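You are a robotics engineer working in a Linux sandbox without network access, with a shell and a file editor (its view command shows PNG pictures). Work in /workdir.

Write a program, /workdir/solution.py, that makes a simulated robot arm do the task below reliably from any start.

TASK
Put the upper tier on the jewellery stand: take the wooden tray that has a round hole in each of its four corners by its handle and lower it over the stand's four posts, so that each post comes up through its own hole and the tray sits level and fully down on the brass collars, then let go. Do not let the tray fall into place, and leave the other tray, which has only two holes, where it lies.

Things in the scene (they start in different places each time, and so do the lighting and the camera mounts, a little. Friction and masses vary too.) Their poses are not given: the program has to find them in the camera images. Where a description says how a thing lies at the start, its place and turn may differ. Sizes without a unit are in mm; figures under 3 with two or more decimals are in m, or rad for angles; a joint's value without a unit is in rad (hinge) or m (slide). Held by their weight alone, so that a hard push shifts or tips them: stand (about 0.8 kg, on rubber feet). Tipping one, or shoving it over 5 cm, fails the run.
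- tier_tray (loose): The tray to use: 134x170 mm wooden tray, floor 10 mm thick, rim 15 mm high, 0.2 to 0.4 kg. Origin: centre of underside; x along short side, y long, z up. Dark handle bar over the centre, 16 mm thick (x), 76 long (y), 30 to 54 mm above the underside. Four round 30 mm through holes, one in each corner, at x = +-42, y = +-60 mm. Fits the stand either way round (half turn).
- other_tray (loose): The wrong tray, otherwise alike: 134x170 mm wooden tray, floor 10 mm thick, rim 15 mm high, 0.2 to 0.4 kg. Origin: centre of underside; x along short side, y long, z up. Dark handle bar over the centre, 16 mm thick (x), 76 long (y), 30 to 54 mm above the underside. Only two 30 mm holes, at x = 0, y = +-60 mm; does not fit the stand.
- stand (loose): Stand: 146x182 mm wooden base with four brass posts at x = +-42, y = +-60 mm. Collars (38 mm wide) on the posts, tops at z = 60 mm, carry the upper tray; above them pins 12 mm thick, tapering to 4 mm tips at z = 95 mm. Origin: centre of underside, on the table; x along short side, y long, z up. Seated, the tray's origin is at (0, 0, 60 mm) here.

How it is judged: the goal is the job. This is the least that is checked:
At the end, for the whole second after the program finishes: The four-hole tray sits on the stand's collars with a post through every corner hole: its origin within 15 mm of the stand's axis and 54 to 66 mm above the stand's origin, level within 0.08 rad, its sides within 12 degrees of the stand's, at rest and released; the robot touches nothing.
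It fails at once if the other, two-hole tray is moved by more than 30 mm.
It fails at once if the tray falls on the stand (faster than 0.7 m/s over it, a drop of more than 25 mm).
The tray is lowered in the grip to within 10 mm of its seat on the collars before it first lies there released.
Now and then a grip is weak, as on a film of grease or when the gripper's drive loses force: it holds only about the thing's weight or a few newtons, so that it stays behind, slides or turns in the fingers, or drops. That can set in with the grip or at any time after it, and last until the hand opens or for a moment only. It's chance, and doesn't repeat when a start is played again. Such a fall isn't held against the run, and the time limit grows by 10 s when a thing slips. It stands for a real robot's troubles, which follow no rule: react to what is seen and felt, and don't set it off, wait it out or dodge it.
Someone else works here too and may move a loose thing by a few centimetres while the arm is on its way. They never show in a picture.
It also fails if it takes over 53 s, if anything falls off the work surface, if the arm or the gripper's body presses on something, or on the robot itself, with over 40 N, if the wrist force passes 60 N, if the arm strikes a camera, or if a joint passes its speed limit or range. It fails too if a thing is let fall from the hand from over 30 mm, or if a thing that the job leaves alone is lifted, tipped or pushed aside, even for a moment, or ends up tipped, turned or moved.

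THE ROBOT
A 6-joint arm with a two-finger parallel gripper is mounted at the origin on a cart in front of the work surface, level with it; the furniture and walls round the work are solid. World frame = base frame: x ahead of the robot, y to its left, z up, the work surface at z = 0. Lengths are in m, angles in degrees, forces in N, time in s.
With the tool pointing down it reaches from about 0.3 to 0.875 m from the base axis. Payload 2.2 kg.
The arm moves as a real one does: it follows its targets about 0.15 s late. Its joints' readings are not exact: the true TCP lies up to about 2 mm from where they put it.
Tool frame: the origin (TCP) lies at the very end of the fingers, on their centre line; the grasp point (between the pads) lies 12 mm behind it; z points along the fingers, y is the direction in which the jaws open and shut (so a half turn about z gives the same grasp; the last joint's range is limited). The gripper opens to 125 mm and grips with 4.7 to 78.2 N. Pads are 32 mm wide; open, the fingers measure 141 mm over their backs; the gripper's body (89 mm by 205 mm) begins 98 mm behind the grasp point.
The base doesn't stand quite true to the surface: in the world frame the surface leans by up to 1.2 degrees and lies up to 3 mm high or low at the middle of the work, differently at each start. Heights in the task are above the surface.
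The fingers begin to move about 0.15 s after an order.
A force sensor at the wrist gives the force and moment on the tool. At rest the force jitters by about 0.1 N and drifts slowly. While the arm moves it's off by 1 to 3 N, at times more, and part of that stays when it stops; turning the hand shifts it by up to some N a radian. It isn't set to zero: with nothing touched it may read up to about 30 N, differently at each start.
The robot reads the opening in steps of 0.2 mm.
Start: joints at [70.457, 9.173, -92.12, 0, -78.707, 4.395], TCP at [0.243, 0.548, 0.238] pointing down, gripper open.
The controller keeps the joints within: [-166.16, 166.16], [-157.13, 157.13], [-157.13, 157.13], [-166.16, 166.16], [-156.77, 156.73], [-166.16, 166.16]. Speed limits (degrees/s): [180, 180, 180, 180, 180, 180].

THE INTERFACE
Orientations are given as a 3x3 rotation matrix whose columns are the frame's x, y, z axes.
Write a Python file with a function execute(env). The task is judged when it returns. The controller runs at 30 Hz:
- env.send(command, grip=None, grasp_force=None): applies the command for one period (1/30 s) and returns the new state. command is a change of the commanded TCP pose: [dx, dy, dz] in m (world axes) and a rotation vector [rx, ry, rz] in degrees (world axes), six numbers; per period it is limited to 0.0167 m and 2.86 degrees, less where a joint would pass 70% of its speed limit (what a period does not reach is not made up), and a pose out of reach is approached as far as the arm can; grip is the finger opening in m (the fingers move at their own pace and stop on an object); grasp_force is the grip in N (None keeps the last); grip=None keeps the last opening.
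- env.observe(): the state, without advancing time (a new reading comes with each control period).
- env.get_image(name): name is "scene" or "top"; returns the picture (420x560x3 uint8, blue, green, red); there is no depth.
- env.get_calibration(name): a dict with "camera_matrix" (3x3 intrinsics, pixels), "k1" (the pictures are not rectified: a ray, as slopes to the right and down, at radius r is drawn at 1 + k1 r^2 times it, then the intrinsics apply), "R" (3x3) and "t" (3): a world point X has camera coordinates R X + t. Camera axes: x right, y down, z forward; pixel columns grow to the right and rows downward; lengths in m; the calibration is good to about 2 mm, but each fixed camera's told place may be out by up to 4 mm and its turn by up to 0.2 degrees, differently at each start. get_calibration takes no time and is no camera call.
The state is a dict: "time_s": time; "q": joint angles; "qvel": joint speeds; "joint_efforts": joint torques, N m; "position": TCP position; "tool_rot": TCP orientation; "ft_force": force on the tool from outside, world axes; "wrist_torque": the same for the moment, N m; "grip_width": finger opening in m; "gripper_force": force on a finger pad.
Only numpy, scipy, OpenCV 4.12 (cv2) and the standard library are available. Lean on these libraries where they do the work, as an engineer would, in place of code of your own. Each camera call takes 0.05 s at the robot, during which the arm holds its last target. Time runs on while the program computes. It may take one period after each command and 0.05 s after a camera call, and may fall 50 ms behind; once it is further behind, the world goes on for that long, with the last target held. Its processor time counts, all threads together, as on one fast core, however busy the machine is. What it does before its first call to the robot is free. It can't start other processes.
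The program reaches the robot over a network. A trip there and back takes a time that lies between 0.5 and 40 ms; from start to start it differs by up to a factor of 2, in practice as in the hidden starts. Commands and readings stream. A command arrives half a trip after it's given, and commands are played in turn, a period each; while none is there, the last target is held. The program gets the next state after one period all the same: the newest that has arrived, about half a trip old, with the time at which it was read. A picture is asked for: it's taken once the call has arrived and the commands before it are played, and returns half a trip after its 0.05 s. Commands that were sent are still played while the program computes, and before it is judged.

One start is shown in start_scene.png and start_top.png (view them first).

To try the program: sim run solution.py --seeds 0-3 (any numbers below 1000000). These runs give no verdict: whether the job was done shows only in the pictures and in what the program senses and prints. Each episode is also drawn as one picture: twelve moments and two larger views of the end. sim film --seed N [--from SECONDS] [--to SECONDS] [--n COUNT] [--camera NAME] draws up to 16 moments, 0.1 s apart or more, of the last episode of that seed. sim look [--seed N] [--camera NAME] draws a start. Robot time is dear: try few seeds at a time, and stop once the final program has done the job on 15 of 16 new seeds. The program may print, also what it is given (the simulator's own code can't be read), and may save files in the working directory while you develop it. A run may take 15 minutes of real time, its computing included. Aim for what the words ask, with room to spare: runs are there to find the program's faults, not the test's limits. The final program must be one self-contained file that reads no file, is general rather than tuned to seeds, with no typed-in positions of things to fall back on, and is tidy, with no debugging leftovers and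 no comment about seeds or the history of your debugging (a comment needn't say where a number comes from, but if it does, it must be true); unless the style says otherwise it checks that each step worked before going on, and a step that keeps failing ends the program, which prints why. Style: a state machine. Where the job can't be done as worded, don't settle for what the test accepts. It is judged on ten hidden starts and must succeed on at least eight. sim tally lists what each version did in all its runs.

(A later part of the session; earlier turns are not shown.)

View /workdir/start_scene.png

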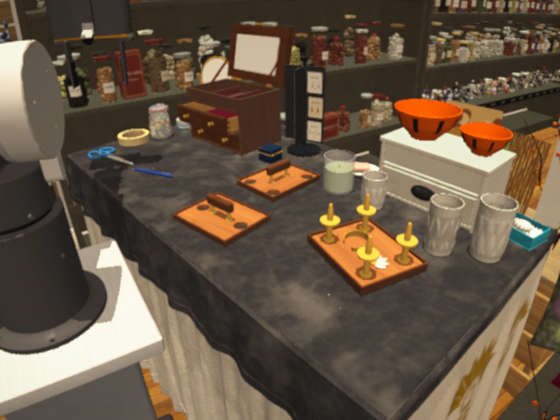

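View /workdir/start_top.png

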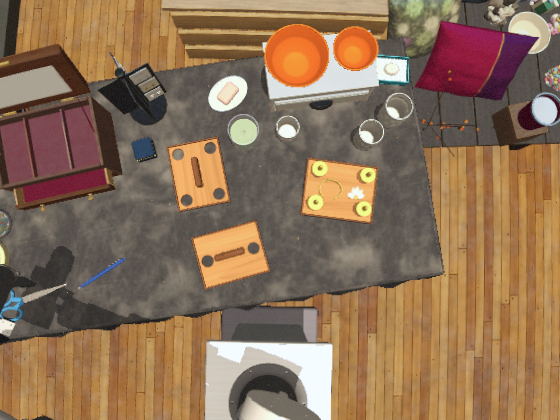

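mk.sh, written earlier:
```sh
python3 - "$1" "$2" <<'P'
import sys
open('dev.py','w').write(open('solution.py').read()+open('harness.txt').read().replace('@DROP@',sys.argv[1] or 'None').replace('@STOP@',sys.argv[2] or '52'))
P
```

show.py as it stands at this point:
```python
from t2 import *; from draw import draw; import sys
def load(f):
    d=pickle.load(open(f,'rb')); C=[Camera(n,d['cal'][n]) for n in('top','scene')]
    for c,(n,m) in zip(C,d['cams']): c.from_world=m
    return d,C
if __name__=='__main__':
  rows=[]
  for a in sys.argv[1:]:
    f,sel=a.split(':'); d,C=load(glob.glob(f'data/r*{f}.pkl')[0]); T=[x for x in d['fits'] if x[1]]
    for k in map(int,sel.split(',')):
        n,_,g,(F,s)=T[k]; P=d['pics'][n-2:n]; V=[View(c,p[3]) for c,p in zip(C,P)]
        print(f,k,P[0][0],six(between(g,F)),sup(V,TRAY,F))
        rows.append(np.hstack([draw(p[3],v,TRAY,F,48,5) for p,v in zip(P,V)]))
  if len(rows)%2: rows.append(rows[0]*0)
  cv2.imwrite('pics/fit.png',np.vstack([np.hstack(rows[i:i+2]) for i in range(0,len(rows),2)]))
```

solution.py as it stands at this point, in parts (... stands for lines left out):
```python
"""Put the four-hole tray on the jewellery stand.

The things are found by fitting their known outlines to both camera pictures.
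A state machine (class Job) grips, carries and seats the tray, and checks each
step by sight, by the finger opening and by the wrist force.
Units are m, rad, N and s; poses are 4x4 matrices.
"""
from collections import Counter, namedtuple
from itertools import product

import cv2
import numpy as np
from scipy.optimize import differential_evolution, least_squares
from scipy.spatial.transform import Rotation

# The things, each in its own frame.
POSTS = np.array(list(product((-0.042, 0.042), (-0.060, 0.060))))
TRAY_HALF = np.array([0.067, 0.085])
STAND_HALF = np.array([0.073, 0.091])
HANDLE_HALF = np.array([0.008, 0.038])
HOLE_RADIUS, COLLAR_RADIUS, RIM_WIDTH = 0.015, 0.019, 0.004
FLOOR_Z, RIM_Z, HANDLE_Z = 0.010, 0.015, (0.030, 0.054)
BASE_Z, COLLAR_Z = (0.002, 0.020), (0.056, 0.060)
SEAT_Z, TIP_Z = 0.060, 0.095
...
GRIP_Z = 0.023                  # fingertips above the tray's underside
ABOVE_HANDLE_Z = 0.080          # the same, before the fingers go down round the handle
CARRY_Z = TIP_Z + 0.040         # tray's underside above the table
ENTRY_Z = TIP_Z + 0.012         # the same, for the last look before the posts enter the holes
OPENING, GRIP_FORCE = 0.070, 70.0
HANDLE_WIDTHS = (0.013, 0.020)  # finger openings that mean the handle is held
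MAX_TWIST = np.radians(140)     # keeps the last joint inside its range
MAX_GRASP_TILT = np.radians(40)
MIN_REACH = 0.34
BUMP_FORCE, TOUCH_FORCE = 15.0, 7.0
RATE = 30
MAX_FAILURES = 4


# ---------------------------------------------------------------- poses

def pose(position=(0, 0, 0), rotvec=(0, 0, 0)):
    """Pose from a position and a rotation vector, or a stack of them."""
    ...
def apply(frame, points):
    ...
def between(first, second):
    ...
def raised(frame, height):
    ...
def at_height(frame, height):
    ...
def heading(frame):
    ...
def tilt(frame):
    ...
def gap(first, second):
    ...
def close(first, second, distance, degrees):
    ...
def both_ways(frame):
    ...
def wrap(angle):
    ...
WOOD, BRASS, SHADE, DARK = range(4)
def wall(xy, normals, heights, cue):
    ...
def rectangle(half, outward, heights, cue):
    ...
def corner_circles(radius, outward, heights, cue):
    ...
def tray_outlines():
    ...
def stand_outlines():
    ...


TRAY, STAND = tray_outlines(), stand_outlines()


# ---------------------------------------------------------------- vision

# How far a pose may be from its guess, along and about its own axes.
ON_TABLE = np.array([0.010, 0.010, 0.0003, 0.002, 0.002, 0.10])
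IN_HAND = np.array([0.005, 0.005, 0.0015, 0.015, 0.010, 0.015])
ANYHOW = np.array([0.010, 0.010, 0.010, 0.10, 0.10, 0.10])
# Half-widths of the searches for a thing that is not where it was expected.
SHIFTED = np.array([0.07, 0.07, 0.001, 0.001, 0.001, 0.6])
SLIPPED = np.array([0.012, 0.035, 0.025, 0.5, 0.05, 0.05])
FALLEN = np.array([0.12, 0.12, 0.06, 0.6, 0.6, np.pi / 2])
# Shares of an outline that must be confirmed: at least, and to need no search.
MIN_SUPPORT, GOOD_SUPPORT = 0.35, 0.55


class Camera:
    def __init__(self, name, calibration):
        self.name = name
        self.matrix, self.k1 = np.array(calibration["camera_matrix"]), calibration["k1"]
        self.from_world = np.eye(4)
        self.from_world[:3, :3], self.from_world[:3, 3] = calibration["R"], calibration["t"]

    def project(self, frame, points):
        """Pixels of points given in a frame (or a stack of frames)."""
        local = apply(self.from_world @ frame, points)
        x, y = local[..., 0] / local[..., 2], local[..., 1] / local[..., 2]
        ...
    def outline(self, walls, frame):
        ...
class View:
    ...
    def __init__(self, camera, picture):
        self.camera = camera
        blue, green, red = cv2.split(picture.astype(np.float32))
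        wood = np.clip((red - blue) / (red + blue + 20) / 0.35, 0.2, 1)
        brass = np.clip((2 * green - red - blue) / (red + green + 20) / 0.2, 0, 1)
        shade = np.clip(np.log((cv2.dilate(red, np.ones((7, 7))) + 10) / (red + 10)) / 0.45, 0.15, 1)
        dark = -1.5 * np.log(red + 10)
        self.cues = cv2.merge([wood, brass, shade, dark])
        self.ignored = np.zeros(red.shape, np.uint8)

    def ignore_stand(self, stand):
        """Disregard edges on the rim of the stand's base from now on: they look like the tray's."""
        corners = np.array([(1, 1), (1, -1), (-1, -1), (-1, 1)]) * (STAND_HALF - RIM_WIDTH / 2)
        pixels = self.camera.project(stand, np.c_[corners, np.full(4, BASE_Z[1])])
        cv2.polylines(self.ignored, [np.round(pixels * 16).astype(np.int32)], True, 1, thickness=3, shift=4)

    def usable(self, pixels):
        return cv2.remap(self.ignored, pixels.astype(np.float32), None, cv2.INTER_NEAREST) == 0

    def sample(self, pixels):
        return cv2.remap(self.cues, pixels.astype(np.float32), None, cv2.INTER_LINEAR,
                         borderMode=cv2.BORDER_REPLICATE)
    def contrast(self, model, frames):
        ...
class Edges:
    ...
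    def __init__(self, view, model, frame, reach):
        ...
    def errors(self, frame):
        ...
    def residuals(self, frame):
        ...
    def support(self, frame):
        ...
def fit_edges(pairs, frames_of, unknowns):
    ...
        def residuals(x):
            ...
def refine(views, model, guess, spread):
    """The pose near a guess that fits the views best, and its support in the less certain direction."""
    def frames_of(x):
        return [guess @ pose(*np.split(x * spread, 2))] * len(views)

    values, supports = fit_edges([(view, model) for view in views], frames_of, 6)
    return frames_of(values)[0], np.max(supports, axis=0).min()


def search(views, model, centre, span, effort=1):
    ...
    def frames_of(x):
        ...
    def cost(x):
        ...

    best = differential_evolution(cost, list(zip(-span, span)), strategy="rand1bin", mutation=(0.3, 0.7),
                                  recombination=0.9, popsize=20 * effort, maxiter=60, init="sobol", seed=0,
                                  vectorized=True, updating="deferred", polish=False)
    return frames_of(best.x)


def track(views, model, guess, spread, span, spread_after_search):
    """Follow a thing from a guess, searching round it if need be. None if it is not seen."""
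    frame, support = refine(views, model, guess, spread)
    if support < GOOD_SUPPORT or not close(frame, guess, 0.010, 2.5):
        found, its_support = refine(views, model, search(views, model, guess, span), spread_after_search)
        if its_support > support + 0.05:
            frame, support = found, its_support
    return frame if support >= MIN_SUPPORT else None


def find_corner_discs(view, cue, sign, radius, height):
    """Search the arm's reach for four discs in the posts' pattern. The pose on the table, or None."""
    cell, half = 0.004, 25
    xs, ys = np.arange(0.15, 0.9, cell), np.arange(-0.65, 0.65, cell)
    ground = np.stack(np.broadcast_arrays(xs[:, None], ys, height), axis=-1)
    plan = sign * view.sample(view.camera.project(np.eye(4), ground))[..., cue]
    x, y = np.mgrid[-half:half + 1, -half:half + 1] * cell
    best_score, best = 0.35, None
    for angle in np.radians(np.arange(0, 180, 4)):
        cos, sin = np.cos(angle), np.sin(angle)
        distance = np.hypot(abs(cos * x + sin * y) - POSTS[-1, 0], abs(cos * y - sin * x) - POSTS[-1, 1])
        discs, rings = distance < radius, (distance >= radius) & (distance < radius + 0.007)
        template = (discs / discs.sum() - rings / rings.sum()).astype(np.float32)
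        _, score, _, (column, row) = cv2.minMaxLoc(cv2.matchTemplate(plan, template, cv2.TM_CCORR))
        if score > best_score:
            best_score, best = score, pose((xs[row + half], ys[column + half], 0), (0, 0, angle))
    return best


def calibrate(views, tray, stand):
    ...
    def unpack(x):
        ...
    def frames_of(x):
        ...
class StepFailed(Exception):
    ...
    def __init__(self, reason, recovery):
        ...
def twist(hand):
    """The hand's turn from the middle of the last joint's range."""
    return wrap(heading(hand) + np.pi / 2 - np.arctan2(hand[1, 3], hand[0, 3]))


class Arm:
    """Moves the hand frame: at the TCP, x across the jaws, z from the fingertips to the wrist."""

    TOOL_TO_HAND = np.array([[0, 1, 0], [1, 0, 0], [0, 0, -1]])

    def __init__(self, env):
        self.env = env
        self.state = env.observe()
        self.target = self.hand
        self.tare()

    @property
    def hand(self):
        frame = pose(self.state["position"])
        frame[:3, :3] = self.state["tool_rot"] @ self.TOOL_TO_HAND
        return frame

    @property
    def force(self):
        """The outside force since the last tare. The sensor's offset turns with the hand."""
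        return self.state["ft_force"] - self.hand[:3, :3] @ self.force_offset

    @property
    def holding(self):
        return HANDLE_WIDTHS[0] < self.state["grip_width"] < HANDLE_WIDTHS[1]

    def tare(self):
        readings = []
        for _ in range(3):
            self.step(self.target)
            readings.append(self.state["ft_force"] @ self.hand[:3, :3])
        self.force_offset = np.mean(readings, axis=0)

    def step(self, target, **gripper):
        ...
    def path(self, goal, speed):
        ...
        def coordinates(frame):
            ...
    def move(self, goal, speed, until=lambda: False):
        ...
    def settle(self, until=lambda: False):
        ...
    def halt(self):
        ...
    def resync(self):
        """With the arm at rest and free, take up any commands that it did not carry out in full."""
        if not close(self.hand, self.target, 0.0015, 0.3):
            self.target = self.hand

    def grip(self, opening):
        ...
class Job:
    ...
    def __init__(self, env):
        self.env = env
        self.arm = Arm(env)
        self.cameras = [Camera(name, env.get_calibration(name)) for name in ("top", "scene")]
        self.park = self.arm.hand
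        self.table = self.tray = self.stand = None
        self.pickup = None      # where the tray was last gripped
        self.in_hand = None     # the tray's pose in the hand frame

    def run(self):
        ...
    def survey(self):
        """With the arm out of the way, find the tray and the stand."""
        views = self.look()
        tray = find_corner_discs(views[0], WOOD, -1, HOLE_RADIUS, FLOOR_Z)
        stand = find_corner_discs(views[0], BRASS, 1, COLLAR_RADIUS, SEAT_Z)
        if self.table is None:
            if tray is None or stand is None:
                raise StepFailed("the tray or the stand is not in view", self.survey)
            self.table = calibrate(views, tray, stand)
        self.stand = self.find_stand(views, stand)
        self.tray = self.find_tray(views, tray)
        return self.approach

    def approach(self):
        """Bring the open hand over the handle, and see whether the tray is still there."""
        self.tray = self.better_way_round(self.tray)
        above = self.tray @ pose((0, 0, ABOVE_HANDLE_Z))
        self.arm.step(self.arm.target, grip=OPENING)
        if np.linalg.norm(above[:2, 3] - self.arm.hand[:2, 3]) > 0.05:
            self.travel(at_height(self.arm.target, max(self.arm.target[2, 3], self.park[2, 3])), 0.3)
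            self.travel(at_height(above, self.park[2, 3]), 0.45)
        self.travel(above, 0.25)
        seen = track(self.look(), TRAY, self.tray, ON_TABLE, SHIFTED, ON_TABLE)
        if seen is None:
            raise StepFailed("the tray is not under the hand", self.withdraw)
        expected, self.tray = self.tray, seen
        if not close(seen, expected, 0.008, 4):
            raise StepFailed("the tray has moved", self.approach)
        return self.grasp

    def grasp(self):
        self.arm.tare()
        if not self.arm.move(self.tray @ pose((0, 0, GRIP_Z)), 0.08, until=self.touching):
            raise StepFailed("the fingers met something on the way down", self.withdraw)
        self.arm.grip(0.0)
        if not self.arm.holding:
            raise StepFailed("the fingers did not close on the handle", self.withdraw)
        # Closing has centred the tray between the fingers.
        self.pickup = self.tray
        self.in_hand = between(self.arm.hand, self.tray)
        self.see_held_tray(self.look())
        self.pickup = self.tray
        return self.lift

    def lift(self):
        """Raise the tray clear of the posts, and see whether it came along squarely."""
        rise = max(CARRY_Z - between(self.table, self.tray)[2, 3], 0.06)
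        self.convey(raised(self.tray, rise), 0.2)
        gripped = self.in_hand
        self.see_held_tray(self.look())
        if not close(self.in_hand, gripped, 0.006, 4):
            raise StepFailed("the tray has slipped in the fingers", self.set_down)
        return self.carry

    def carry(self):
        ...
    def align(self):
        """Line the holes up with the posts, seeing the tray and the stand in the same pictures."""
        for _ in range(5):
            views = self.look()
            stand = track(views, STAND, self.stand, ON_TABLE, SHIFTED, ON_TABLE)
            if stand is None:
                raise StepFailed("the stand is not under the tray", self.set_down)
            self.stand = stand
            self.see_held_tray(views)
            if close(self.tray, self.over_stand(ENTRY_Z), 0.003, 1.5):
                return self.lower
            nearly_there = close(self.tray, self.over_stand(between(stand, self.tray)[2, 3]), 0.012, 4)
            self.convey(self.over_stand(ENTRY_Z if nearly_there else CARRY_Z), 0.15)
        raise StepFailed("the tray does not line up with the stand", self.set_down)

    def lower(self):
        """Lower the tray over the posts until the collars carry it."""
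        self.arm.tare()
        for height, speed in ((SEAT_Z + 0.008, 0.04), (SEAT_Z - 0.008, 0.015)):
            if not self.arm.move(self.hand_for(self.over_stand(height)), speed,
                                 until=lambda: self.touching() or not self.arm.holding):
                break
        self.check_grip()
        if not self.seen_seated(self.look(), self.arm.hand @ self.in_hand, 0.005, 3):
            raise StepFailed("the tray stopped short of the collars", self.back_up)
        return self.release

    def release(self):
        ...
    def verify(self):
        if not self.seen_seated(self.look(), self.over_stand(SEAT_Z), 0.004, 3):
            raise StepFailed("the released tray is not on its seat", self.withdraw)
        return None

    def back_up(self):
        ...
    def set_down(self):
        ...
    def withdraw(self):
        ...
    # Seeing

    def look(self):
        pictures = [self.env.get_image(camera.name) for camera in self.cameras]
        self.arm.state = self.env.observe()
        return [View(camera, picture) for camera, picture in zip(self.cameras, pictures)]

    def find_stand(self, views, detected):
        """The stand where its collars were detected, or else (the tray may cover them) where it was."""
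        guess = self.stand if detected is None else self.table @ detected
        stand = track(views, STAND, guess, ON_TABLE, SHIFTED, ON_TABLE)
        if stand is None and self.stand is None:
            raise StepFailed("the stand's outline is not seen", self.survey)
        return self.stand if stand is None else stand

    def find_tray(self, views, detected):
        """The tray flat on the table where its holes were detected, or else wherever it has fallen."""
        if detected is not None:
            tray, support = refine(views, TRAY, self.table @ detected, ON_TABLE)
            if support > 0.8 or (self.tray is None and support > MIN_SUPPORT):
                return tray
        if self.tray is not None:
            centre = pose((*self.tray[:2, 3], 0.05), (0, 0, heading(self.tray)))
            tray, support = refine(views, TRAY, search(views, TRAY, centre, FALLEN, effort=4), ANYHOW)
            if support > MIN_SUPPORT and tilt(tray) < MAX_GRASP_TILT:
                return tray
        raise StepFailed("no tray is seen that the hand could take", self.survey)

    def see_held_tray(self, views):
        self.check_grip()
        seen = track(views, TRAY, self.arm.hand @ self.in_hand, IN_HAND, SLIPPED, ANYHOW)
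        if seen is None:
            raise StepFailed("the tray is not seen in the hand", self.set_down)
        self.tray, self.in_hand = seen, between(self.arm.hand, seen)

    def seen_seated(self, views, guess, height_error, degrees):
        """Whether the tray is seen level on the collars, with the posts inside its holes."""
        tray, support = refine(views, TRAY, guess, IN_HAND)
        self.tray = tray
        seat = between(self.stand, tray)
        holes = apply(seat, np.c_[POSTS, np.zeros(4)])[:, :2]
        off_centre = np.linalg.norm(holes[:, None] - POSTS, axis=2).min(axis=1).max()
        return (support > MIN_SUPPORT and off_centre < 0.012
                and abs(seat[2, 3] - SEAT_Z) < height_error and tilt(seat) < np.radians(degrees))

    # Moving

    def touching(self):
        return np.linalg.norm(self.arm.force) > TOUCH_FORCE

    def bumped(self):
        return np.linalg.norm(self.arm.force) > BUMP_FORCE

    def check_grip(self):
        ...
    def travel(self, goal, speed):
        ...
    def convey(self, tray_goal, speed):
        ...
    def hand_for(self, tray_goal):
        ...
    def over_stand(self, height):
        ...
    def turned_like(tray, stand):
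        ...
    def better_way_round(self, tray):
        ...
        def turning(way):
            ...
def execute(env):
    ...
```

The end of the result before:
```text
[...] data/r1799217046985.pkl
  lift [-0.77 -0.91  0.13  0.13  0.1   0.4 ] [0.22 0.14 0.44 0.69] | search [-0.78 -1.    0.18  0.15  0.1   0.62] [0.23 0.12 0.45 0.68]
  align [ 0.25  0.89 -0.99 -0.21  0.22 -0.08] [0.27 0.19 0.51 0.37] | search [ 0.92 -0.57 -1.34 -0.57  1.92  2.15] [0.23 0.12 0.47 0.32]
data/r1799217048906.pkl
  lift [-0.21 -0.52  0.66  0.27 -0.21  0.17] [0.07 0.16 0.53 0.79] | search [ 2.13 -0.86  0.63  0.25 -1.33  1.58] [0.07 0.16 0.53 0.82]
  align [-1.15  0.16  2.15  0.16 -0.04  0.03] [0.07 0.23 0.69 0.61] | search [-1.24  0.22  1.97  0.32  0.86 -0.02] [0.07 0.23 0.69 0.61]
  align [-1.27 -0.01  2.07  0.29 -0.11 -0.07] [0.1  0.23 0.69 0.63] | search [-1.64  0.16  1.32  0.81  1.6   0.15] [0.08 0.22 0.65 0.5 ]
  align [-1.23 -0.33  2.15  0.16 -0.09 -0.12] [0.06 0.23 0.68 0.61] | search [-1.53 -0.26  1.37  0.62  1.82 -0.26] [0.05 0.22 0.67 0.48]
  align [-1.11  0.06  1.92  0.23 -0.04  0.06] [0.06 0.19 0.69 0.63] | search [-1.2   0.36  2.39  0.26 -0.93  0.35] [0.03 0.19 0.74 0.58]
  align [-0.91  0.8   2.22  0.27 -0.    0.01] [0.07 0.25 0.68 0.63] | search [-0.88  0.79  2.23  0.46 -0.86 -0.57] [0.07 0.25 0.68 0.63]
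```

```bash
cd /workdir; python3 - <<'E'
s=open('solution.py').read()
def rep(a,b):
    global s
    assert s.count(a)==1,a
    s=s.replace(a,b)
def cut(a,b,new):
    global s
    i=s.index(a); j=s.index(b,i); s=s[:i]+new+s[j:]
rep("from collections import Counter, namedtuple\n","from collections import Counter, namedtuple\nfrom copy import copy\n")
cut("# How far a pose may be","class Camera",'''# How far a pose may be from its guess, along and about its own axes.
ON_TABLE = np.array([0.010, 0.010, 0.0003, 0.002, 0.002, 0.10])
IN_HAND = np.array([0.003, 0.003, 0.0015, 0.010, 0.006, 0.010])
LOOSE_IN_HAND = np.array([0.003, 0.010, 0.010, 0.10, 0.006, 0.010])
ANYHOW = np.array([0.010, 0.010, 0.010, 0.10, 0.10, 0.10])
# Half-widths of the searches for a thing that may not be where it was expected.
SHIFTED = np.array([0.07, 0.07, 0.001, 0.001, 0.001, 0.6])
SLIPPED = np.array([0.005, 0.035, 0.025, 0.5, 0.01, 0.01])
FALLEN = np.array([0.12, 0.12, 0.06, 0.6, 0.6, np.pi / 2])
# The share of an outline that must be confirmed. Shadows and wood behind it hide more of a raised tray's.
MIN_SUPPORT, MIN_RAISED_SUPPORT = 0.35, 0.2

# support: confirmed share of the outline in its less certain direction; score: all shares summed.
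Fit = namedtuple("Fit", "pose support score")


''')
rep("        self.camera = camera\n        blue","        self.camera, self.picture = camera, picture\n        blue")
cut("    def ignore_stand","    def usable",'''    def without_rim(self, frame, half, height):
        """This view less the edges on one thing's rim, which could be taken for another's."""
        corners = np.array([(1, 1), (1, -1), (-1, -1), (-1, 1)]) * (half - RIM_WIDTH / 2)
        pixels = self.camera.project(frame, np.c_[corners, np.full(4, height)])
        view = copy(self)
        view.ignored = cv2.polylines(self.ignored.copy(), [np.round(pixels * 16).astype(np.int32)],
                                     isClosed=True, color=1, thickness=3, shift=4)
        return view

    def changes_since(self, earlier):
        """This view less the parts that look as they did in an earlier one."""
        difference = cv2.absdiff(*(cv2.blur(view.picture, (3, 3)) for view in (self, earlier))).max(axis=2)
        view = copy(self)
        view.ignored = cv2.erode((difference < 15).astype(np.uint8), np.ones((7, 7)))
        return view

''')
rep('''    """The pose near a guess that fits the views best, and its support in the less certain direction."""
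''','''    """The Fit near a guess that suits the views best."""
''')
rep("return frames_of(values)[0], np.max(supports, axis=0).min()","return Fit(frames_of(values)[0], np.max(supports, axis=0).min(), np.sum(supports))")
cut("def track(","def find_corner",'''def track(views, model, guess, spread, span, spread_if_moved):
    """The Fit at the guess, unless a search round it finds a clearly better one; and whether it did."""
    stayed = refine(views, model, guess, spread)
    moved = refine(views, model, search(views, model, guess, span), spread_if_moved)
    return (moved, True) if moved.score > stayed.score + 0.25 else (stayed, False)


def track_on_table(views, model, guess):
    """The pose of a thing that someone may have shifted, or None if it is not seen."""
    fit, _ = track(views, model, guess, ON_TABLE, SHIFTED, ON_TABLE)
    return fit.pose if fit.support > MIN_SUPPORT else None


def has_middle_holes(view, tray):
    """Whether the table shows where only the wrong tray has holes."""
    pixels = view.camera.project(tray, np.array([(0, y, FLOOR_Z) for y in POSTS[:2, 1]]))
    return view.sample(pixels[None])[0, :, WOOD].min() < 0.5


''')
# arm offset
rep('''        self.state = env.observe()
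        self.target''','''        self.state = env.observe()
        self.offset = np.zeros(3)   # where the cameras see the hand, less where the joints put it
        self.target''')
rep('''pose(self.state["position"])''','''pose(self.state["position"] + self.offset)''')
rep('''    def tare(self):''','''    def relocate(self, shift):
        """Accept that the cameras see the hand this far from where it was thought to be."""
        self.offset = self.offset + shift
        self.target = pose(shift) @ self.target

    def tare(self):''')
rep('''        self.in_hand = None     # the tray's pose in the hand frame
''','''        self.gripped = None     # the tray's pose in the hand frame when gripped, or after it slipped
        self.in_hand = None     # the same as last seen
        self.first_views = None
''')
rep('''            self.table = calibrate(views, tray, stand)
''','''            self.table, self.first_views = calibrate(views, tray, stand), views
''')
rep("track(self.look(), TRAY, self.tray, ON_TABLE, SHIFTED, ON_TABLE)","track_on_table(self.look_for_tray(), TRAY, self.tray)")
cut("        # Closing has centred","        return self.lift",'''        # Closing centres the tray between the fingers, which shows where the cameras see the hand.
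        self.tray = self.pickup = refine(self.look_for_tray(), TRAY, self.tray, 2 * IN_HAND).pose
        across = between(self.arm.hand, self.tray)[0, 3]
        self.arm.relocate(across * self.arm.hand[:3, 0])
        self.in_hand = self.gripped = between(self.arm.hand, self.tray)
''')
cut("        gripped = self.in_hand\n","        return self.carry",'''        gripped = self.gripped
        self.see_held_tray(self.look())
        if not close(self.in_hand, gripped, 0.006, 4):
            raise StepFailed("the tray has slipped in the fingers", self.set_down)
''')
rep("stand = track(views, STAND, self.stand, ON_TABLE, SHIFTED, ON_TABLE)\n","""stand = track_on_table([view.without_rim(self.tray, TRAY_HALF, RIM_Z) for view in views],
                                   STAND, self.stand)
""")
rep("stand = track(views, STAND, guess, ON_TABLE, SHIFTED, ON_TABLE)","stand = track_on_table(views, STAND, guess)")
cut("        if not self.seen_seated(self.look(), self.arm.hand","        return self.release",'''        self.see_held_tray(self.look())
        if not self.seated(0.005, 3):
            raise StepFailed("the tray stopped short of the collars", self.back_up)
''')
rep('''        self.check_grip()
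        self.see_held_tray(self.look())
''','''        self.see_held_tray(self.look())
''')
cut("        if not self.seen_seated(self.look(), self.over","            raise",'''        fit, _ = track(self.look_for_tray(), TRAY, self.tray, IN_HAND, 3 * IN_HAND, 3 * IN_HAND)
        self.tray = fit.pose
        if fit.support < MIN_RAISED_SUPPORT or not self.seated(0.005, 3):
''')
rep('''    def find_stand(''','''    def without_stand(self, views):
        return [view.without_rim(self.stand, STAND_HALF, BASE_Z[1]) for view in views]

    def find_stand(''')
s=s.replace("self.look_for_tray()","self.without_stand(self.look())")
cut("        if detected is not None:\n            tray, support","    # Moving",'''        if detected is not None:
            fit = refine(views, TRAY, self.table @ detected, ON_TABLE)
            if fit.support > (MIN_SUPPORT if self.tray is None else 0.8):
                return fit.pose
        if self.tray is not None:
            views = [view.changes_since(first) for view, first in zip(views, self.first_views)]
            centre = pose((*self.tray[:2, 3], 0.05), (0, 0, heading(self.tray)))
            fit = refine(views, TRAY, search(views, TRAY, centre, FALLEN, effort=4), ANYHOW)
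            if (fit.support > MIN_SUPPORT and tilt(fit.pose) < MAX_GRASP_TILT
                    and not has_middle_holes(views[0], fit.pose)):
                return fit.pose
        raise StepFailed("no tray is seen that the hand could take", self.survey)

    def see_held_tray(self, views):
        self.check_grip()
        fit, slipped = track(self.without_stand(views), TRAY, self.arm.hand @ self.gripped,
                             IN_HAND, SLIPPED, LOOSE_IN_HAND)
        if fit.support < MIN_RAISED_SUPPORT:
            raise StepFailed("the tray is not seen in the hand", self.set_down)
        self.tray, self.in_hand = fit.pose, between(self.arm.hand, fit.pose)
        if slipped:
            self.gripped = self.in_hand

    def seated(self, height_error, degrees):
        """Whether the tray was last seen level on the collars, with the posts inside its holes."""
        seat = between(self.stand, self.tray)
        holes = apply(seat, np.c_[POSTS, np.zeros(4)])[:, :2]
        off_centre = np.linalg.norm(holes[:, None] - POSTS, axis=2).min(axis=1).max()
        return (off_centre < HOLE_RADIUS and abs(seat[2, 3] - SEAT_Z) < height_error
                and tilt(seat) < np.radians(degrees))

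''')
open('solution.py','w').write(s)
h=open('harness.txt').read()
h=h.replace("'%.2f'%r[1]","'%.2f/%.1f'%r[1:]").replace("g,r))","g,tuple(r)))")
open('harness.txt','w').write(h)
E
sed -i 's/n,_,g,(F,s)=T/n,_,g,(F,*s)=T/' show.py
python3 - <<'E'
import pickle,numpy as np
d=pickle.load(open('/workdir/data/r1799216927521.pkl','rb'))
L=[r for s,r in d['log'] if s=='lower']
for r in L[-30:]: print(round(r['time_s'],2),(r['position']*1e3).round(1),(r['ft_force']-L[0]['ft_force']).round(1))
E
bash mk.sh "" 40; sim run dev.py --seeds 0,3,4,5
```

```text
12.38 [539.9  34.7  89.7] [ 0.1  0.2 -0. ]
12.41 [539.9  34.7  89.5] [-0.1  0.3  0.1]
12.44 [539.9  34.7  89.3] [ 0.2 -0.  -0. ]
12.47 [539.9  34.7  89. ] [-0.1 -0.1  0.1]
12.51 [539.9  34.7  88.8] [ 0.1 -0.3  0. ]
12.54 [539.9  34.7  88.5] [-0.   0.  -0.1]
12.57 [539.9  34.7  88.2] [ 0.3  0.1 -0.2]
12.61 [539.9  34.7  87.8] [-0.1 -0.3 -0.2]
12.64 [539.9  34.7  87.5] [-0.3 -0.1  0.4]
12.68 [539.9  34.7  87.1] [-0.1  0.   0.2]
12.71 [539.9  34.7  86.7] [ 0.  -0.2  0.3]
12.74 [539.9  34.7  86.3] [0.1 0.2 0.2]
12.78 [539.9  34.7  85.8] [ 0.2  0.4 -0. ]
12.81 [539.9  34.8  85.4] [-0.1  0.3  0.4]
12.84 [539.9  34.8  84.9] [0.2 0.7 0.1]
12.88 [539.9  34.9  84.5] [-0.2  0.6  0.2]
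12.91 [539.8  34.9  84. ] [-0.2  0.3 -0.2]
12.94 [539.8  34.9  83.5] [-0.2  0.   0.3]
12.97 [539.8  34.9  83. ] [-0.1  0.   0. ]
13.01 [539.9  34.9  82.7] [0.  0.6 2.1]
13.04 [540.   34.8  82.5] [-0.4  0.5  3.6]
13.07 [540.   34.8  82.3] [-0.4  0.5  5.3]
13.11 [540.1  34.9  82.3] [-1.5  0.5  7.5]
13.14 [540.1  34.9  82.2] [-2.5  0.7 11.6]
13.18 [540.1  34.9  82.2] [-3.1  0.7 13.6]
13.21 [540.2  34.9  82.2] [-3.1  0.8 13.5]
13.24 [540.1  34.9  82.2] [-3.2  0.7 13.1]
13.28 [540.1  34.8  82.2] [-3.1  0.8 13.8]
13.31 [540.1  34.9  82.2] [-3.1  0.8 13.4]
13.34 [540.1  34.9  82.2] [-2.9  0.6 13.5]
seed 0: ran (18.28 s, 1.15 s of it while the program computed)
  peaks (forces smoothed over 0.04 s; joint_speed as a share of its limit): {'wrist_N': 12.22, 'joint_speed': 0.46}
  printed:
      0.2 survey S1.00/3.7 S1.00/3.7 T0.98/3.9 T [465.6, -95.6, 0.2, 0.8, 0.2, 14.3] S [443.8, 163.8, 3.7, 0.5, -1.0, 162.8]
      5.2 approach T0.76/1.8 T0.74/1.7 
      7.3 grasp T0.73/1.9 in_hand [0.0, 0.3, -22.0, 0.0, -0.0, -0.1]
      8.8 lift T0.49/1.5 T0.50/1.5 in_hand [-0.3, -0.1, -21.6, 0.3, -0.3, 0.0]
      10.4 carry  
      11.5 align S0.82/2.2 S0.82/2.2 T0.63/1.5 T0.63/1.5 S0.82/2.2 S0.82/2.2 T0.63/1.6 T0.63/1.6 in_hand [-1.3, 0.4, -20.2, 0.2, -0.0, 0.0]
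      14.9 lower T0.53/1.3 T0.52/1.3 seat [-0.4, -2.0, 60.4, -0.1, 0.1, -0.2] F [-2.4 -1.1 10.1] Fxy max 3.9
      16.8 release  
      16.9 verify T0.60/1.5 T0.60/1.5 seat [-0.2, -1.8, 60.8, -0.0, 0.1, -0.3] F [ 0.2 -0.1 -0. ]
    Done: the tray is seated on the stand.
    /workdir/data/r1799217278337.pkl
seed 3: ran (19.62 s, 1.12 s of it while the program computed)
  peaks (forces smoothed over 0.04 s; joint_speed as a share of its limit): {'wrist_N': 10.08, 'joint_speed': 0.61}; upsets: ['tier_tray was moved 25 mm at 2.6 s']
  printed:
      0.2 survey S1.00/3.7 S1.00/3.7 T0.97/3.9 T [436.3, -205.6, -3.0, -0.4, -0.9, 86.2] S [518.8, 223.6, 0.2, 0.2, -0.8, 0.7]
      4.9 approach T0.10/0.3 T0.55/1.6 
    4.9 s, approach: the tray has moved
      5.8 approach T0.54/1.7 T0.59/1.7 
      7.9 grasp T0.56/1.9 in_hand [0.0, 0.6, -21.6, 0.2, -0.5, -0.1]
      9.4 lift T0.41/1.4 T0.44/1.5 in_hand [-1.1, -0.3, -21.8, 0.4, -0.4, 0.4]
      11.7 carry  
      12.8 align S0.82/2.3 S0.71/2.2 T0.39/1.3 T0.35/1.3 S0.82/2.3 S0.86/2.4 T0.52/1.5 T0.42/1.5 in_hand [0.8, 1.2, -22.6, 0.3, -0.5, 0.1]
      16.2 lower T0.42/1.3 T0.44/1.3 seat [-1.6, 0.3, 59.8, -0.5, 0.1, -0.3] F [-1.8 -1.   8.5] Fxy max 4.1
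      18.1 release  
      18.2 verify T0.42/1.5 T0.42/1.4 seat [-1.5, 0.1, 59.6, -0.6, 0.2, -0.3] F [ 0.6 -0.1 -0.1]
    Done: the tray is seated on the stand.
    /workdir/data/r1799217283001.pkl
seed 4: ran (17.15 s, 1.18 s of it while the program computed)
  peaks (forces smoothed over 0.04 s; joint_speed as a share of its limit): {'wrist_N': 9.42, 'joint_speed': 0.6}
  printed:
      0.2 survey S1.00/3.7 S1.00/3.7 T0.93/3.6 T [370.0, 230.5, 2.0, 0.4, 0.5, 104.9] S [471.7, -36.1, 1.9, -0.2, 0.5, -0.9]
      3.5 approach T0.71/3.2 T0.68/3.2 
      5.6 grasp T0.71/3.2 in_hand [0.0, -0.3, -22.8, -0.1, 0.0, -0.1]
      7.1 lift T0.62/2.9 T0.62/2.9 in_hand [0.1, -0.1, -23.0, -0.1, -0.1, -0.1]
      9.1 carry  
      10.2 align S0.86/1.9 S0.86/1.9 T0.60/1.6 T0.73/1.7 S0.71/1.6 S0.73/1.7 T0.60/1.5 T0.60/1.5 in_hand [-2.5, 2.4, -23.2, 0.2, 0.2, -0.2]
      13.7 lower T0.53/1.3 T0.53/1.3 seat [-0.6, -1.0, 60.3, 0.0, 0.1, -0.1] F [-2.3  1.5 12.6] Fxy max 2.8
      15.7 release  
      15.8 verify T0.56/1.4 T0.55/1.4 seat [-0.4, -0.4, 60.2, 0.1, 0.2, 0.0] F [-0.  -0.2 -0.1]
    Done: the tray is seated on the stand.
    /workdir/data/r1799217283037.pkl
seed 5: ran (26.36 s, 0.92 s of it while the program computed)
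  peaks (forces smoothed over 0.04 s; joint_speed as a share of its limit): {'wrist_N': 7.0, 'joint_speed': 0.26}
  printed:
      0.2 survey S1.00/3.6 S1.00/3.6 T0.99/3.6 T [496.8, -84.5, -0.6, 0.9, 0.3, 0.3] S [448.2, -295.8, -3.5, 0.5, -1.3, 170.9]
      3.2 approach  
    3.2 s, approach: the hand bumped into something
      6.1 withdraw  
    6.1 s, withdraw: the hand bumped into something
      7.6 withdraw  
      7.8 survey S1.00/3.6 S1.00/3.6 T0.99/3.6 T [496.8, -84.5, -0.6, 0.9, 0.3, 0.4] S [448.3, -295.8, -3.5, 0.5, -1.2, 170.8]
      10.3 approach  
    10.3 s, approach: the hand bumped into something
      13.3 withdraw  
    13.3 s, withdraw: the hand bumped into something
      14.9 withdraw  
      15.0 survey S0.99/3.6 S0.99/3.6 T0.99/3.6 T [496.8, -84.5, -0.6, 0.9, 0.3, 0.3] S [448.3, -295.8, -3.5, 0.5, -1.2, 170.8]
      17.6 approach  
    17.6 s, approach: the hand bumped into something
      20.5 withdraw  
    20.5 s, withdraw: the hand bumped into something
      22.1 withdraw  
      22.2 survey S1.00/3.6 S1.00/3.6 T0.99/3.6 T [496.8, -84.5, -0.6, 0.9, 0.3, 0.3] S [448.2, -295.8, -3.5, 0.5, -1.2, 170.8]
      25.0 approach  
    25.0 s, approach: the hand bumped into something
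    Giving up: step 'approach' keeps failing (the hand bumped into something).
    /workdir/data/r1799217280058.pkl
seed 0 drawn, picture: /workdir/pics/film_18_0.png
seed 3 drawn, picture: /workdir/pics/film_18_3.png
seed 4 drawn, picture: /workdir/pics/film_18_4.png
seed 5 drawn, picture: /workdir/pics/film_18_5.png
4 run
```

```bash
cd /workdir; python3 - <<'E'
import pickle,numpy as np,glob
np.set_printoptions(suppress=True,linewidth=200,precision=1)
d=pickle.load(open('/workdir/data/r1799217280058.pkl','rb'))
for s,r in d['log'][:200:4]: print(s,round(r['time_s'],2),(r['position']*1e3),r['ft_force'],r['ft_force']@r['tool_rot'],r['q'][[0,5]])
for f in sorted(glob.glob('data/r*.pkl')):
    d=pickle.load(open(f,'rb')); L=[(s,r) for s,r in d['log'] if s in('','approach','carry','withdraw')]
    F=np.array([r['ft_force']@r['tool_rot'] for s,r in L]); print(f,F[0],np.abs(F-F[0]).max(0))
E
```

```text
 0.03 [242.5 548.7 238.3] [ 1.8 -8.8 -1.7] [-7.3  5.2  1.7] [70.5  4.4]
approach 0.82 [242.5 548.7 238.3] [ 1.9 -8.8 -1.7] [-7.3  5.3  1.7] [70.5  4.4]
approach 0.95 [242.5 548.7 238.5] [ 1.9 -8.6 -1.8] [-7.1  5.2  1.7] [70.5  4.5]
approach 1.08 [244.1 546.2 240. ] [ 0.8 -7.8 -0.9] [-6.7  4.   0.8] [70.3  5.1]
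approach 1.22 [247.6 537.  239. ] [ 0.5 -7.6 -1.1] [-6.6  3.8  1.1] [69.7  6.6]
approach 1.35 [253.2 523.6 238.9] [ 1.4 -8.2 -2.5] [-6.4  5.4  2.5] [68.7  8.8]
approach 1.48 [260.5 506.  239.2] [ 2.5 -8.2 -2.2] [-5.4  6.7  2.2] [67.4 11.8]
approach 1.62 [269.4 484.  239.4] [ 3.2 -5.9 -2.6] [-2.5  6.3  2.6] [65.6 15.5]
approach 1.75 [280.  457.9 239.7] [ 2.  -9.   0.4] [-4.8  7.8 -0.3] [63.5 19.7]
approach 1.88 [292.4 428.7 240. ] [ 2.3 -7.8 -1.6] [-2.7  7.6  1.6] [60.8 24.3]
approach 2.02 [306.2 396.2 240.2] [ 4.4 -8.5  0.1] [-0.2  9.6 -0.1] [57.6 29.1]
approach 2.15 [320.7 360.4 240.4] [ 3.6 -7.2  0.2] [ 0.9  8.  -0.2] [53.8 34.1]
approach 2.28 [336.2 322.6 240.6] [ 3.4 -8.7 -1.8] [1.8 9.2 1.8] [49.5 39. ]
approach 2.42 [352.1 283.5 240.7] [  3.1 -12.1  -2. ] [ 2.9 12.2  2. ] [44.6 43.7]
approach 2.55 [368.2 243.5 240.8] [  5.7 -10.4  -1.6] [7.2 9.4 1.6] [39.4 48.2]
approach 2.68 [381.1 210.3 240.9] [  8.6 -17.6  -0.7] [13.5 14.2  0.7] [35.  52.7]
approach 2.82 [375.4 226.8 241.3] [ 6.6 -9.  -0.6] [9.3 6.2 0.5] [37.  57.1]
approach 2.95 [370.7 239.5 241.8] [ 5.6 -9.5 -1.3] [8.5 7.  1.2] [38.6 58.9]
approach 3.08 [369.8 241.8 241.4] [  5.1 -10.1  -2. ] [8.3 7.7 1.9] [38.9 59.3]
withdraw 3.22 [369.6 242.3 241.1] [  5.6 -10.3  -1.6] [8.8 7.7 1.6] [39.  59.4]
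withdraw 3.35 [369.5 242.6 241. ] [  5.4 -10.4  -1.6] [8.7 7.8 1.6] [39.  59.4]
withdraw 3.48 [369.3 242.9 241. ] [  5.1 -10.4  -1.7] [8.4 8.  1.7] [39.  59.4]
withdraw 3.62 [369.2 243.  240.9] [  5.2 -10.3  -1.7] [8.4 7.8 1.6] [39.1 59.4]
withdraw 3.75 [369.2 243.1 241. ] [  5.4 -10.3  -1.7] [8.7 7.8 1.6] [39.1 59.4]
withdraw 3.88 [369.2 243.2 240.7] [  5.1 -10.6  -1.8] [8.5 8.2 1.8] [39.1 59.4]
withdraw 4.02 [369.5 243.4 239.8] [  5.7 -10.3  -1.8] [8.9 7.6 1.7] [39.1 59.4]
withdraw 4.15 [369.3 243.3 239.1] [  5.3 -10.7  -1.8] [8.7 8.2 1.7] [39.1 59.4]
withdraw 4.28 [368.2 245.4 238.6] [  5.8 -10.7  -1. ] [9.  8.2 0.9] [39.4 59. ]
withdraw 4.42 [363.4 253.4 237. ] [  6.2 -10.4  -2. ] [9.1 8.1 1.9] [40.6 57.7]
withdraw 4.55 [357.3 270.2 237.7] [  4.  -11.1  -1.2] [6.3 9.9 1.2] [42.7 55.3]
withdraw 4.68 [347.9 292.7 237.6] [  5.7 -10.2  -2.5] [6.8 9.5 2.5] [45.6 51.9]
withdraw 4.82 [336.2 320.6 237.4] [ 4.  -8.9 -4.1] [3.8 9.  4.1] [49.1 47.5]
withdraw 4.95 [323.1 352.2 237.2] [ 3.3 -8.2 -2.7] [1.8 8.7 2.7] [52.8 42.3]
withdraw 5.08 [308.9 386.1 236.9] [ 4.1 -5.9 -2.1] [1.9 6.9 2.1] [56.5 36.4]
withdraw 5.22 [294.4 420.5 236.5] [ 4.4 -9.4 -0.9] [-0.9 10.3  1. ] [60.  30.1]
withdraw 5.35 [280.4 453.7 236. ] [ 3.4 -6.2 -3.1] [-1.2  7.   3.1] [63.1 23.8]
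withdraw 5.48 [267.7 483.9 235.5] [ 3.  -7.8 -2.6] [-3.8  7.5  2.6] [65.7 17.9]
withdraw 5.62 [257.  509.9 235. ] [ 3.  -8.1 -2.5] [-4.9  7.1  2.5] [67.7 12.7]
withdraw 5.75 [248.9 530.2 234.6] [ 1.8 -6.  -0.8] [-4.3  4.5  0.8] [69.2  8.6]
withdraw 5.88 [248.5 526.8 232.2] [ 2.7 -9.5 -1.5] [-7.2  6.7  1.5] [69.1  6.1]
withdraw 6.02 [250.4 522.5 233.1] [ 2.2 -8.8 -1.8] [-6.9  5.9  1.8] [68.8  5.3]
withdraw 6.15 [251.6 521.7 233.8] [ 2.  -8.6 -1.6] [-6.8  5.7  1.6] [68.7  5.1]
withdraw 6.28 [252.1 521.1 233.7] [ 1.9 -8.6 -1.8] [-6.8  5.5  1.8] [68.6  5.1]
withdraw 6.42 [252.3 520.9 233.8] [ 2.  -8.5 -1.8] [-6.7  5.6  1.8] [68.6  5.1]
withdraw 6.55 [252.4 520.9 233.8] [ 1.9 -8.7 -1.6] [-6.9  5.5  1.6] [68.6  5.1]
withdraw 6.68 [252.4 520.8 233.8] [ 2.  -8.5 -1.8] [-6.8  5.6  1.8] [68.6  5.1]
withdraw 6.82 [252.2 520.5 234.4] [ 1.9 -8.6 -1.9] [-6.9  5.6  1.9] [68.6  5.1]
withdraw 6.95 [252.3 520.5 236.3] [ 2.2 -8.3 -1.9] [-6.4  5.7  1.9] [68.6  5.1]
withdraw 7.08 [252.3 520.6 237. ] [ 1.8 -8.8 -2.2] [-7.   5.6  2.2] [68.6  5.1]
withdraw 7.22 [252.5 524.3 238.7] [  2.7 -10.   -1.1] [-7.8  6.8  1. ] [68.8  5. ]
data/r1799216926899.pkl [-6.   3.9  3.2] [4.3 5.1 5.2]
data/r1799216927521.pkl [-2.6  0.8 10.5] [2.7 3.7 5.8]
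data/r1799217046985.pkl [ 1.5  3.4 -0.3] [4.6 6.5 6.3]
data/r1799217048906.pkl [ 8.3  1.1 12.6] [4.7 7.6 3.4]
data/r1799217278337.pkl [ 8.3  1.1 12.6] [4.7 7.7 3.5]
data/r1799217280058.pkl [-7.3  5.2  1.7] [24.7  9.9  3.6]
data/r1799217283001.pkl [ 1.5  3.4 -0.3] [4.8 6.8 5.6]
data/r1799217283037.pkl [-4.  -7.5  2.6] [4.9 5.3 5.6]
```

```bash
cd /workdir; python3 - <<'E'
s=open('solution.py').read()
def rep(a,b):
    global s
    assert s.count(a)==1,a
    s=s.replace(a,b)
def cut(a,b,new):
    global s
    i=s.index(a); j=s.index(b,i); s=s[:i]+new+s[j:]
rep("BUMP_FORCE, TOUCH_FORCE = 15.0, 7.0\n","BUMP_FORCE, TOUCH_FORCE = 15.0, 7.0\nFORCE_DRIFT = 25.0              # allowance for the force sensor's shift, per radian that the hand turns\n")
cut("    @property\n    def force","    @property\n    def holding","")
cut("    def tare(self):","    def step(",'''    def tare(self):
        self.tare_force, self.tare_pose = self.state["ft_force"], self.hand

    def feels(self, limit):
        """Whether the force since the last tare is beyond a limit and beyond what turning explains."""
        force, hand = self.state["ft_force"] - self.tare_force, self.hand
        step = between(self.tare_pose, hand)
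        return (abs(force[2]) > limit + FORCE_DRIFT * tilt(step)
                or np.hypot(*force[:2]) > limit + FORCE_DRIFT * gap(self.tare_pose, hand)[1])

''')
rep('''        """With the arm at rest and free, take up any commands that it did not carry out in full."""
''','''        """With the arm at rest and free, tare, and take up commands that it did not carry out in full."""
        self.tare()
''')
rep("np.linalg.norm(self.arm.force) > TOUCH_FORCE","self.arm.feels(TOUCH_FORCE)")
rep("np.linalg.norm(self.arm.force) > BUMP_FORCE","self.arm.feels(BUMP_FORCE)")
rep("GRIP_Z)), 0.08, until","GRIP_Z)), 0.06, until")
open('solution.py','w').write(s)
h=open('harness.txt').read()
h=h.replace("job.arm.force.round(1)","(job.arm.state['ft_force']-job.arm.tare_force).round(1)")
open('harness.txt','w').write(h)
E
bash mk.sh "" 50; sim run dev.py --seeds 5-12 | grep -v -e "^ *[0-9.]* \(release\|carry\) *$" -e drawn
```

```text
seed 5: ran (18.62 s, 1.18 s of it while the program computed)
  peaks (forces smoothed over 0.04 s; joint_speed as a share of its limit): {'wrist_N': 10.37, 'joint_speed': 0.24}
  printed:
      0.1 survey S1.00/3.6 S0.99/3.6 T0.99/3.6 T [496.9, -84.4, -0.6, 0.9, 0.3, 0.3] S [448.3, -295.8, -3.5, 0.5, -1.2, 170.8]
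      5.3 approach T0.73/2.2 T0.69/2.2 
      7.8 grasp T0.65/2.1 in_hand [-0.0, 0.1, -21.9, -0.1, 0.1, 0.1]
      9.3 lift T0.69/2.0 T0.68/2.0 in_hand [-0.1, -0.2, -22.1, -0.2, -0.0, -0.2]
      11.8 align S0.71/2.1 S0.71/2.1 T0.68/1.6 T0.68/1.6 S0.57/1.8 S0.57/1.8 T0.55/1.4 T0.56/1.4 in_hand [-0.3, -0.7, -22.4, -0.2, 0.2, -0.1]
      15.3 lower T0.56/1.3 T0.55/1.3 seat [-0.6, 1.0, 59.5, -0.2, 0.1, -0.1] F [-2.4  1.1 11.1] Fxy max 3.5
      17.2 verify T0.63/1.4 T0.63/1.4 seat [-0.2, 1.2, 59.6, 0.0, 0.3, -0.1] F [ 0.1 -0.3  0. ]
    Done: the tray is seated on the stand.
    /workdir/data/r1799217429076.pkl
seed 6: ran (18.54 s, 1.32 s of it while the program computed)
  peaks (forces smoothed over 0.04 s; joint_speed as a share of its limit): {'wrist_N': 9.57, 'joint_speed': 0.23}
  printed:
      0.1 survey S1.00/3.6 S1.00/3.6 T1.00/3.7 T [519.6, 55.9, 2.6, 0.4, 0.4, 37.3] S [496.0, -282.8, 1.6, 0.3, 0.5, 12.1]
      4.8 approach T0.71/2.9 T0.71/2.9 
      7.3 grasp T0.71/2.8 in_hand [-0.0, 0.3, -21.9, -0.1, 0.1, 0.0]
      8.8 lift T0.67/2.6 T0.67/2.6 in_hand [-0.0, -0.0, -22.0, -0.1, -0.1, 0.1]
      11.7 align S0.82/2.1 S0.82/2.1 T0.56/1.6 T0.56/1.7 S0.61/1.7 S0.61/1.7 T0.51/1.5 T0.50/1.5 in_hand [-1.8, -0.1, -23.2, -0.2, -0.0, -0.0]
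      15.3 lower T0.45/1.4 T0.44/1.4 seat [0.5, 0.3, 59.7, -0.1, 0.0, -0.0] F [-1.7  1.1  9.3] Fxy max 3.6
      17.2 verify T0.54/1.5 T0.59/1.5 seat [-0.3, -0.1, 59.1, -0.3, -0.1, 0.1] F [0.3 0.3 0.1]
    Done: the tray is seated on the stand.
    /workdir/data/r1799217438210.pkl
seed 7: ran (18.02 s, 1.23 s of it while the program computed)
  peaks (forces smoothed over 0.04 s; joint_speed as a share of its limit): {'wrist_N': 8.82, 'joint_speed': 0.51}
  printed:
      0.1 survey S1.00/3.7 S1.00/3.7 T0.95/3.5 T [527.9, 117.3, 1.1, 0.5, -1.1, 80.8] S [354.4, 246.5, 1.9, -0.6, -1.5, 172.5]
      4.2 approach T0.63/2.6 T0.62/2.6 
      6.6 grasp T0.62/2.6 in_hand [0.0, 0.9, -22.2, 0.4, 0.0, 0.1]
      8.1 lift T0.49/2.2 T0.47/2.3 in_hand [-0.2, 0.2, -22.1, 0.3, -0.1, 0.2]
      11.5 align S0.75/2.4 S0.75/2.4 T0.58/1.6 T0.55/1.6 S0.75/2.3 S0.75/2.3 T0.63/1.7 T0.61/1.6 in_hand [-0.3, 1.0, -21.9, 0.1, -0.1, -0.4]
      14.8 lower T0.55/1.5 T0.52/1.5 seat [-0.3, 1.0, 59.5, -0.2, -0.1, 0.2] F [-1.8 -1.6 11.6] Fxy max 3.0
      16.6 verify T0.56/1.6 T0.55/1.6 seat [-0.1, 0.7, 59.7, -0.5, -0.1, 0.3] F [ 0.1  0.3 -0.1]
    Done: the tray is seated on the stand.
    /workdir/data/r1799217445798.pkl
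seed 8: ran (18.8 s, 1.16 s of it while the program computed)
  peaks (forces smoothed over 0.04 s; joint_speed as a share of its limit): {'wrist_N': 11.65, 'joint_speed': 0.46}; upsets: ['tier_tray was moved 16 mm at 2.7 s']
  printed:
      0.1 survey S1.00/3.6 S1.00/3.6 T0.99/3.8 T [419.9, 227.3, 0.3, -0.1, 0.2, 12.6] S [448.1, -289.8, 2.1, 0.3, 0.3, 171.6]
      3.5 approach T0.82/2.7 T0.79/2.6 
    3.5 s, approach: the tray has moved
      4.3 approach T0.85/2.7 T0.82/2.7 
      6.8 grasp T0.84/2.7 in_hand [0.0, -0.7, -23.6, 0.2, 0.1, 0.1]
      8.2 lift T0.55/2.1 T0.53/2.1 in_hand [0.4, -0.8, -24.0, 0.3, 0.3, -0.1]
      12.0 align S0.71/2.0 S0.71/2.0 T0.42/1.5 T0.49/1.5 S0.59/1.8 S0.59/1.8 T0.40/1.3 T0.53/1.5 in_hand [1.3, 1.6, -24.1, 0.3, 0.3, 0.1]
      15.5 lower T0.44/1.3 T0.49/1.4 seat [-0.6, 0.2, 58.9, 0.1, 0.1, -0.3] F [-1.7  1.6 11. ] Fxy max 3.5
      17.4 verify T0.58/1.6 T0.67/1.7 seat [-0.8, 0.4, 58.8, 0.3, 0.3, -0.2] F [ 0.3  0.1 -0.2]
    Done: the tray is seated on the stand.
    /workdir/data/r1799217441694.pkl
seed 9: ran (18.52 s, 1.45 s of it while the program computed)
  peaks (forces smoothed over 0.04 s; joint_speed as a share of its limit): {'wrist_N': 10.31, 'joint_speed': 0.38}; upsets: ['tier_tray was moved 22 mm at 3.4 s']
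  printed:
      0.1 survey S1.00/3.8 S1.00/3.8 T1.00/3.8 T [571.7, 28.8, -0.3, -0.2, 0.8, 2.0] S [377.8, 206.1, 1.6, 1.1, 0.5, 165.0]
      4.3 approach T0.81/2.7 T0.82/2.7 
    4.3 s, approach: the tray has moved
      5.1 approach T0.82/2.6 T0.77/2.6 
      7.5 grasp T0.79/2.6 in_hand [0.0, 0.0, -21.9, -0.1, 0.1, -0.1]
      9.0 lift T0.65/2.2 T0.65/2.2 in_hand [0.4, 0.3, -22.2, -0.1, 0.0, -0.1]
      11.7 align S0.85/2.3 S0.85/2.3 T0.59/1.7 T0.59/1.7 S0.85/2.4 S0.85/2.4 T0.68/1.8 T0.61/1.8 in_hand [0.6, 0.2, -22.1, 0.2, 0.1, 0.1]
      15.1 lower T0.55/1.6 T0.47/1.3 seat [-0.5, 0.8, 59.1, 0.4, -0.0, 0.0] F [-0.6 -2.2 13.3] Fxy max 3.2
      17.1 verify T0.60/1.6 T0.58/1.6 seat [-0.4, 1.1, 59.0, 0.6, 0.0, 0.1] F [0.1 0.1 0.6]
    Done: the tray is seated on the stand.
    /workdir/data/r1799217520542.pkl
seed 10: ran (17.22 s, 0.95 s of it while the program computed)
  peaks (forces smoothed over 0.04 s; joint_speed as a share of its limit): {'wrist_N': 8.82, 'joint_speed': 0.3}
  printed:
      0.1 survey S0.99/3.6 S0.99/3.6 T0.99/3.8 T [562.6, -25.6, -0.5, 1.1, -0.6, 151.9] S [494.0, 208.2, 2.8, 1.1, -0.9, 174.4]
      4.3 approach T0.84/2.7 T0.84/2.7 
      6.7 grasp T0.74/2.6 in_hand [0.0, 0.3, -21.9, -0.1, 0.2, -0.0]
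      8.2 lift T0.79/2.6 T0.79/2.6 in_hand [0.3, -0.0, -21.8, -0.1, 0.5, -0.1]
      10.7 align S0.82/2.3 S0.82/2.3 T0.47/1.4 T0.45/1.4 S0.79/2.3 S0.82/2.3 T0.56/1.6 T0.56/1.6 in_hand [1.3, -0.1, -21.1, 0.1, 0.3, 0.1]
      13.9 lower T0.47/1.4 T0.48/1.4 seat [0.3, 0.9, 60.4, 0.1, 0.0, -0.1] F [-0.7 -1.4 10.4] Fxy max 2.9
      15.8 verify T0.40/1.3 T0.42/1.4 seat [0.7, 1.0, 60.3, 0.1, 0.0, -0.1] F [ 0.5  0.1 -0.2]
    Done: the tray is seated on the stand.
    /workdir/data/r1799217511468.pkl
seed 11: ran (18.52 s, 1.12 s of it while the program computed)
  peaks (forces smoothed over 0.04 s; joint_speed as a share of its limit): {'wrist_N': 8.5, 'joint_speed': 0.25}
  printed:
      0.1 survey S0.98/3.6 S0.98/3.6 T0.92/3.6 T [413.3, 188.4, -3.4, -0.6, -0.1, 54.6] S [493.2, -294.6, 0.9, -0.4, -0.3, 0.4]
      4.3 approach T0.69/2.9 T0.69/2.9 
      6.7 grasp T0.68/2.9 in_hand [0.0, 0.3, -22.2, -0.0, 0.1, 0.1]
      8.2 lift T0.65/2.7 T0.65/2.7 in_hand [-0.5, 0.3, -22.2, 0.0, 0.0, 0.1]
      11.8 align S0.64/2.0 S0.64/2.0 T0.56/1.5 T0.62/1.6 S0.59/1.9 S0.59/1.9 T0.47/1.4 T0.51/1.5 in_hand [1.6, 0.1, -23.2, 0.4, -0.4, -0.0]
      15.2 lower T0.46/1.2 T0.53/1.4 seat [-0.1, 1.1, 59.9, 0.0, 0.2, 0.1] F [-1.4  1.3 10.9] Fxy max 2.3
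      17.1 verify T0.65/1.6 T0.68/1.6 seat [0.5, 1.2, 60.4, 0.4, -0.1, -0.0] F [ 0.3 -0.1  0.3]
    Done: the tray is seated on the stand.
    /workdir/data/r1799217520679.pkl
seed 12: ran (17.63 s, 1.11 s of it while the program computed)
  peaks (forces smoothed over 0.04 s; joint_speed as a share of its limit): {'wrist_N': 10.99, 'joint_speed': 0.33}
  printed:
      0.1 survey S1.00/3.7 S1.00/3.7 T1.00/3.8 T [432.5, -40.0, -0.2, -1.1, 0.2, 139.2] S [441.7, 265.8, -2.4, -0.5, -0.7, 1.4]
      4.3 approach T0.84/2.8 T0.87/2.8 
      6.8 grasp T0.77/2.8 in_hand [0.0, 0.9, -22.0, 0.0, -0.1, -0.1]
      8.2 lift T0.64/2.3 T0.67/2.4 in_hand [-0.4, 0.9, -26.6, 0.6, -0.2, -0.1] WEAK
      11.1 align S0.82/2.4 S0.82/2.4 T0.29/1.6 T0.39/1.7 S0.84/2.5 S0.84/2.5 T0.50/1.6 T0.55/1.6 in_hand [2.2, -0.6, -26.2, 0.3, -0.1, 0.0]
      14.3 lower T0.45/1.4 T0.52/1.5 seat [1.0, 0.4, 60.9, 0.0, -0.2, -0.1] F [-2.6 -0.2 13.2] Fxy max 2.7
      16.2 verify T0.52/1.5 T0.52/1.5 seat [1.7, 0.7, 59.8, 0.3, -0.3, -0.1] F [0.4 0.5 0.2]
    Done: the tray is seated on the stand.
    /workdir/data/r1799217525626.pkl
8 run
```

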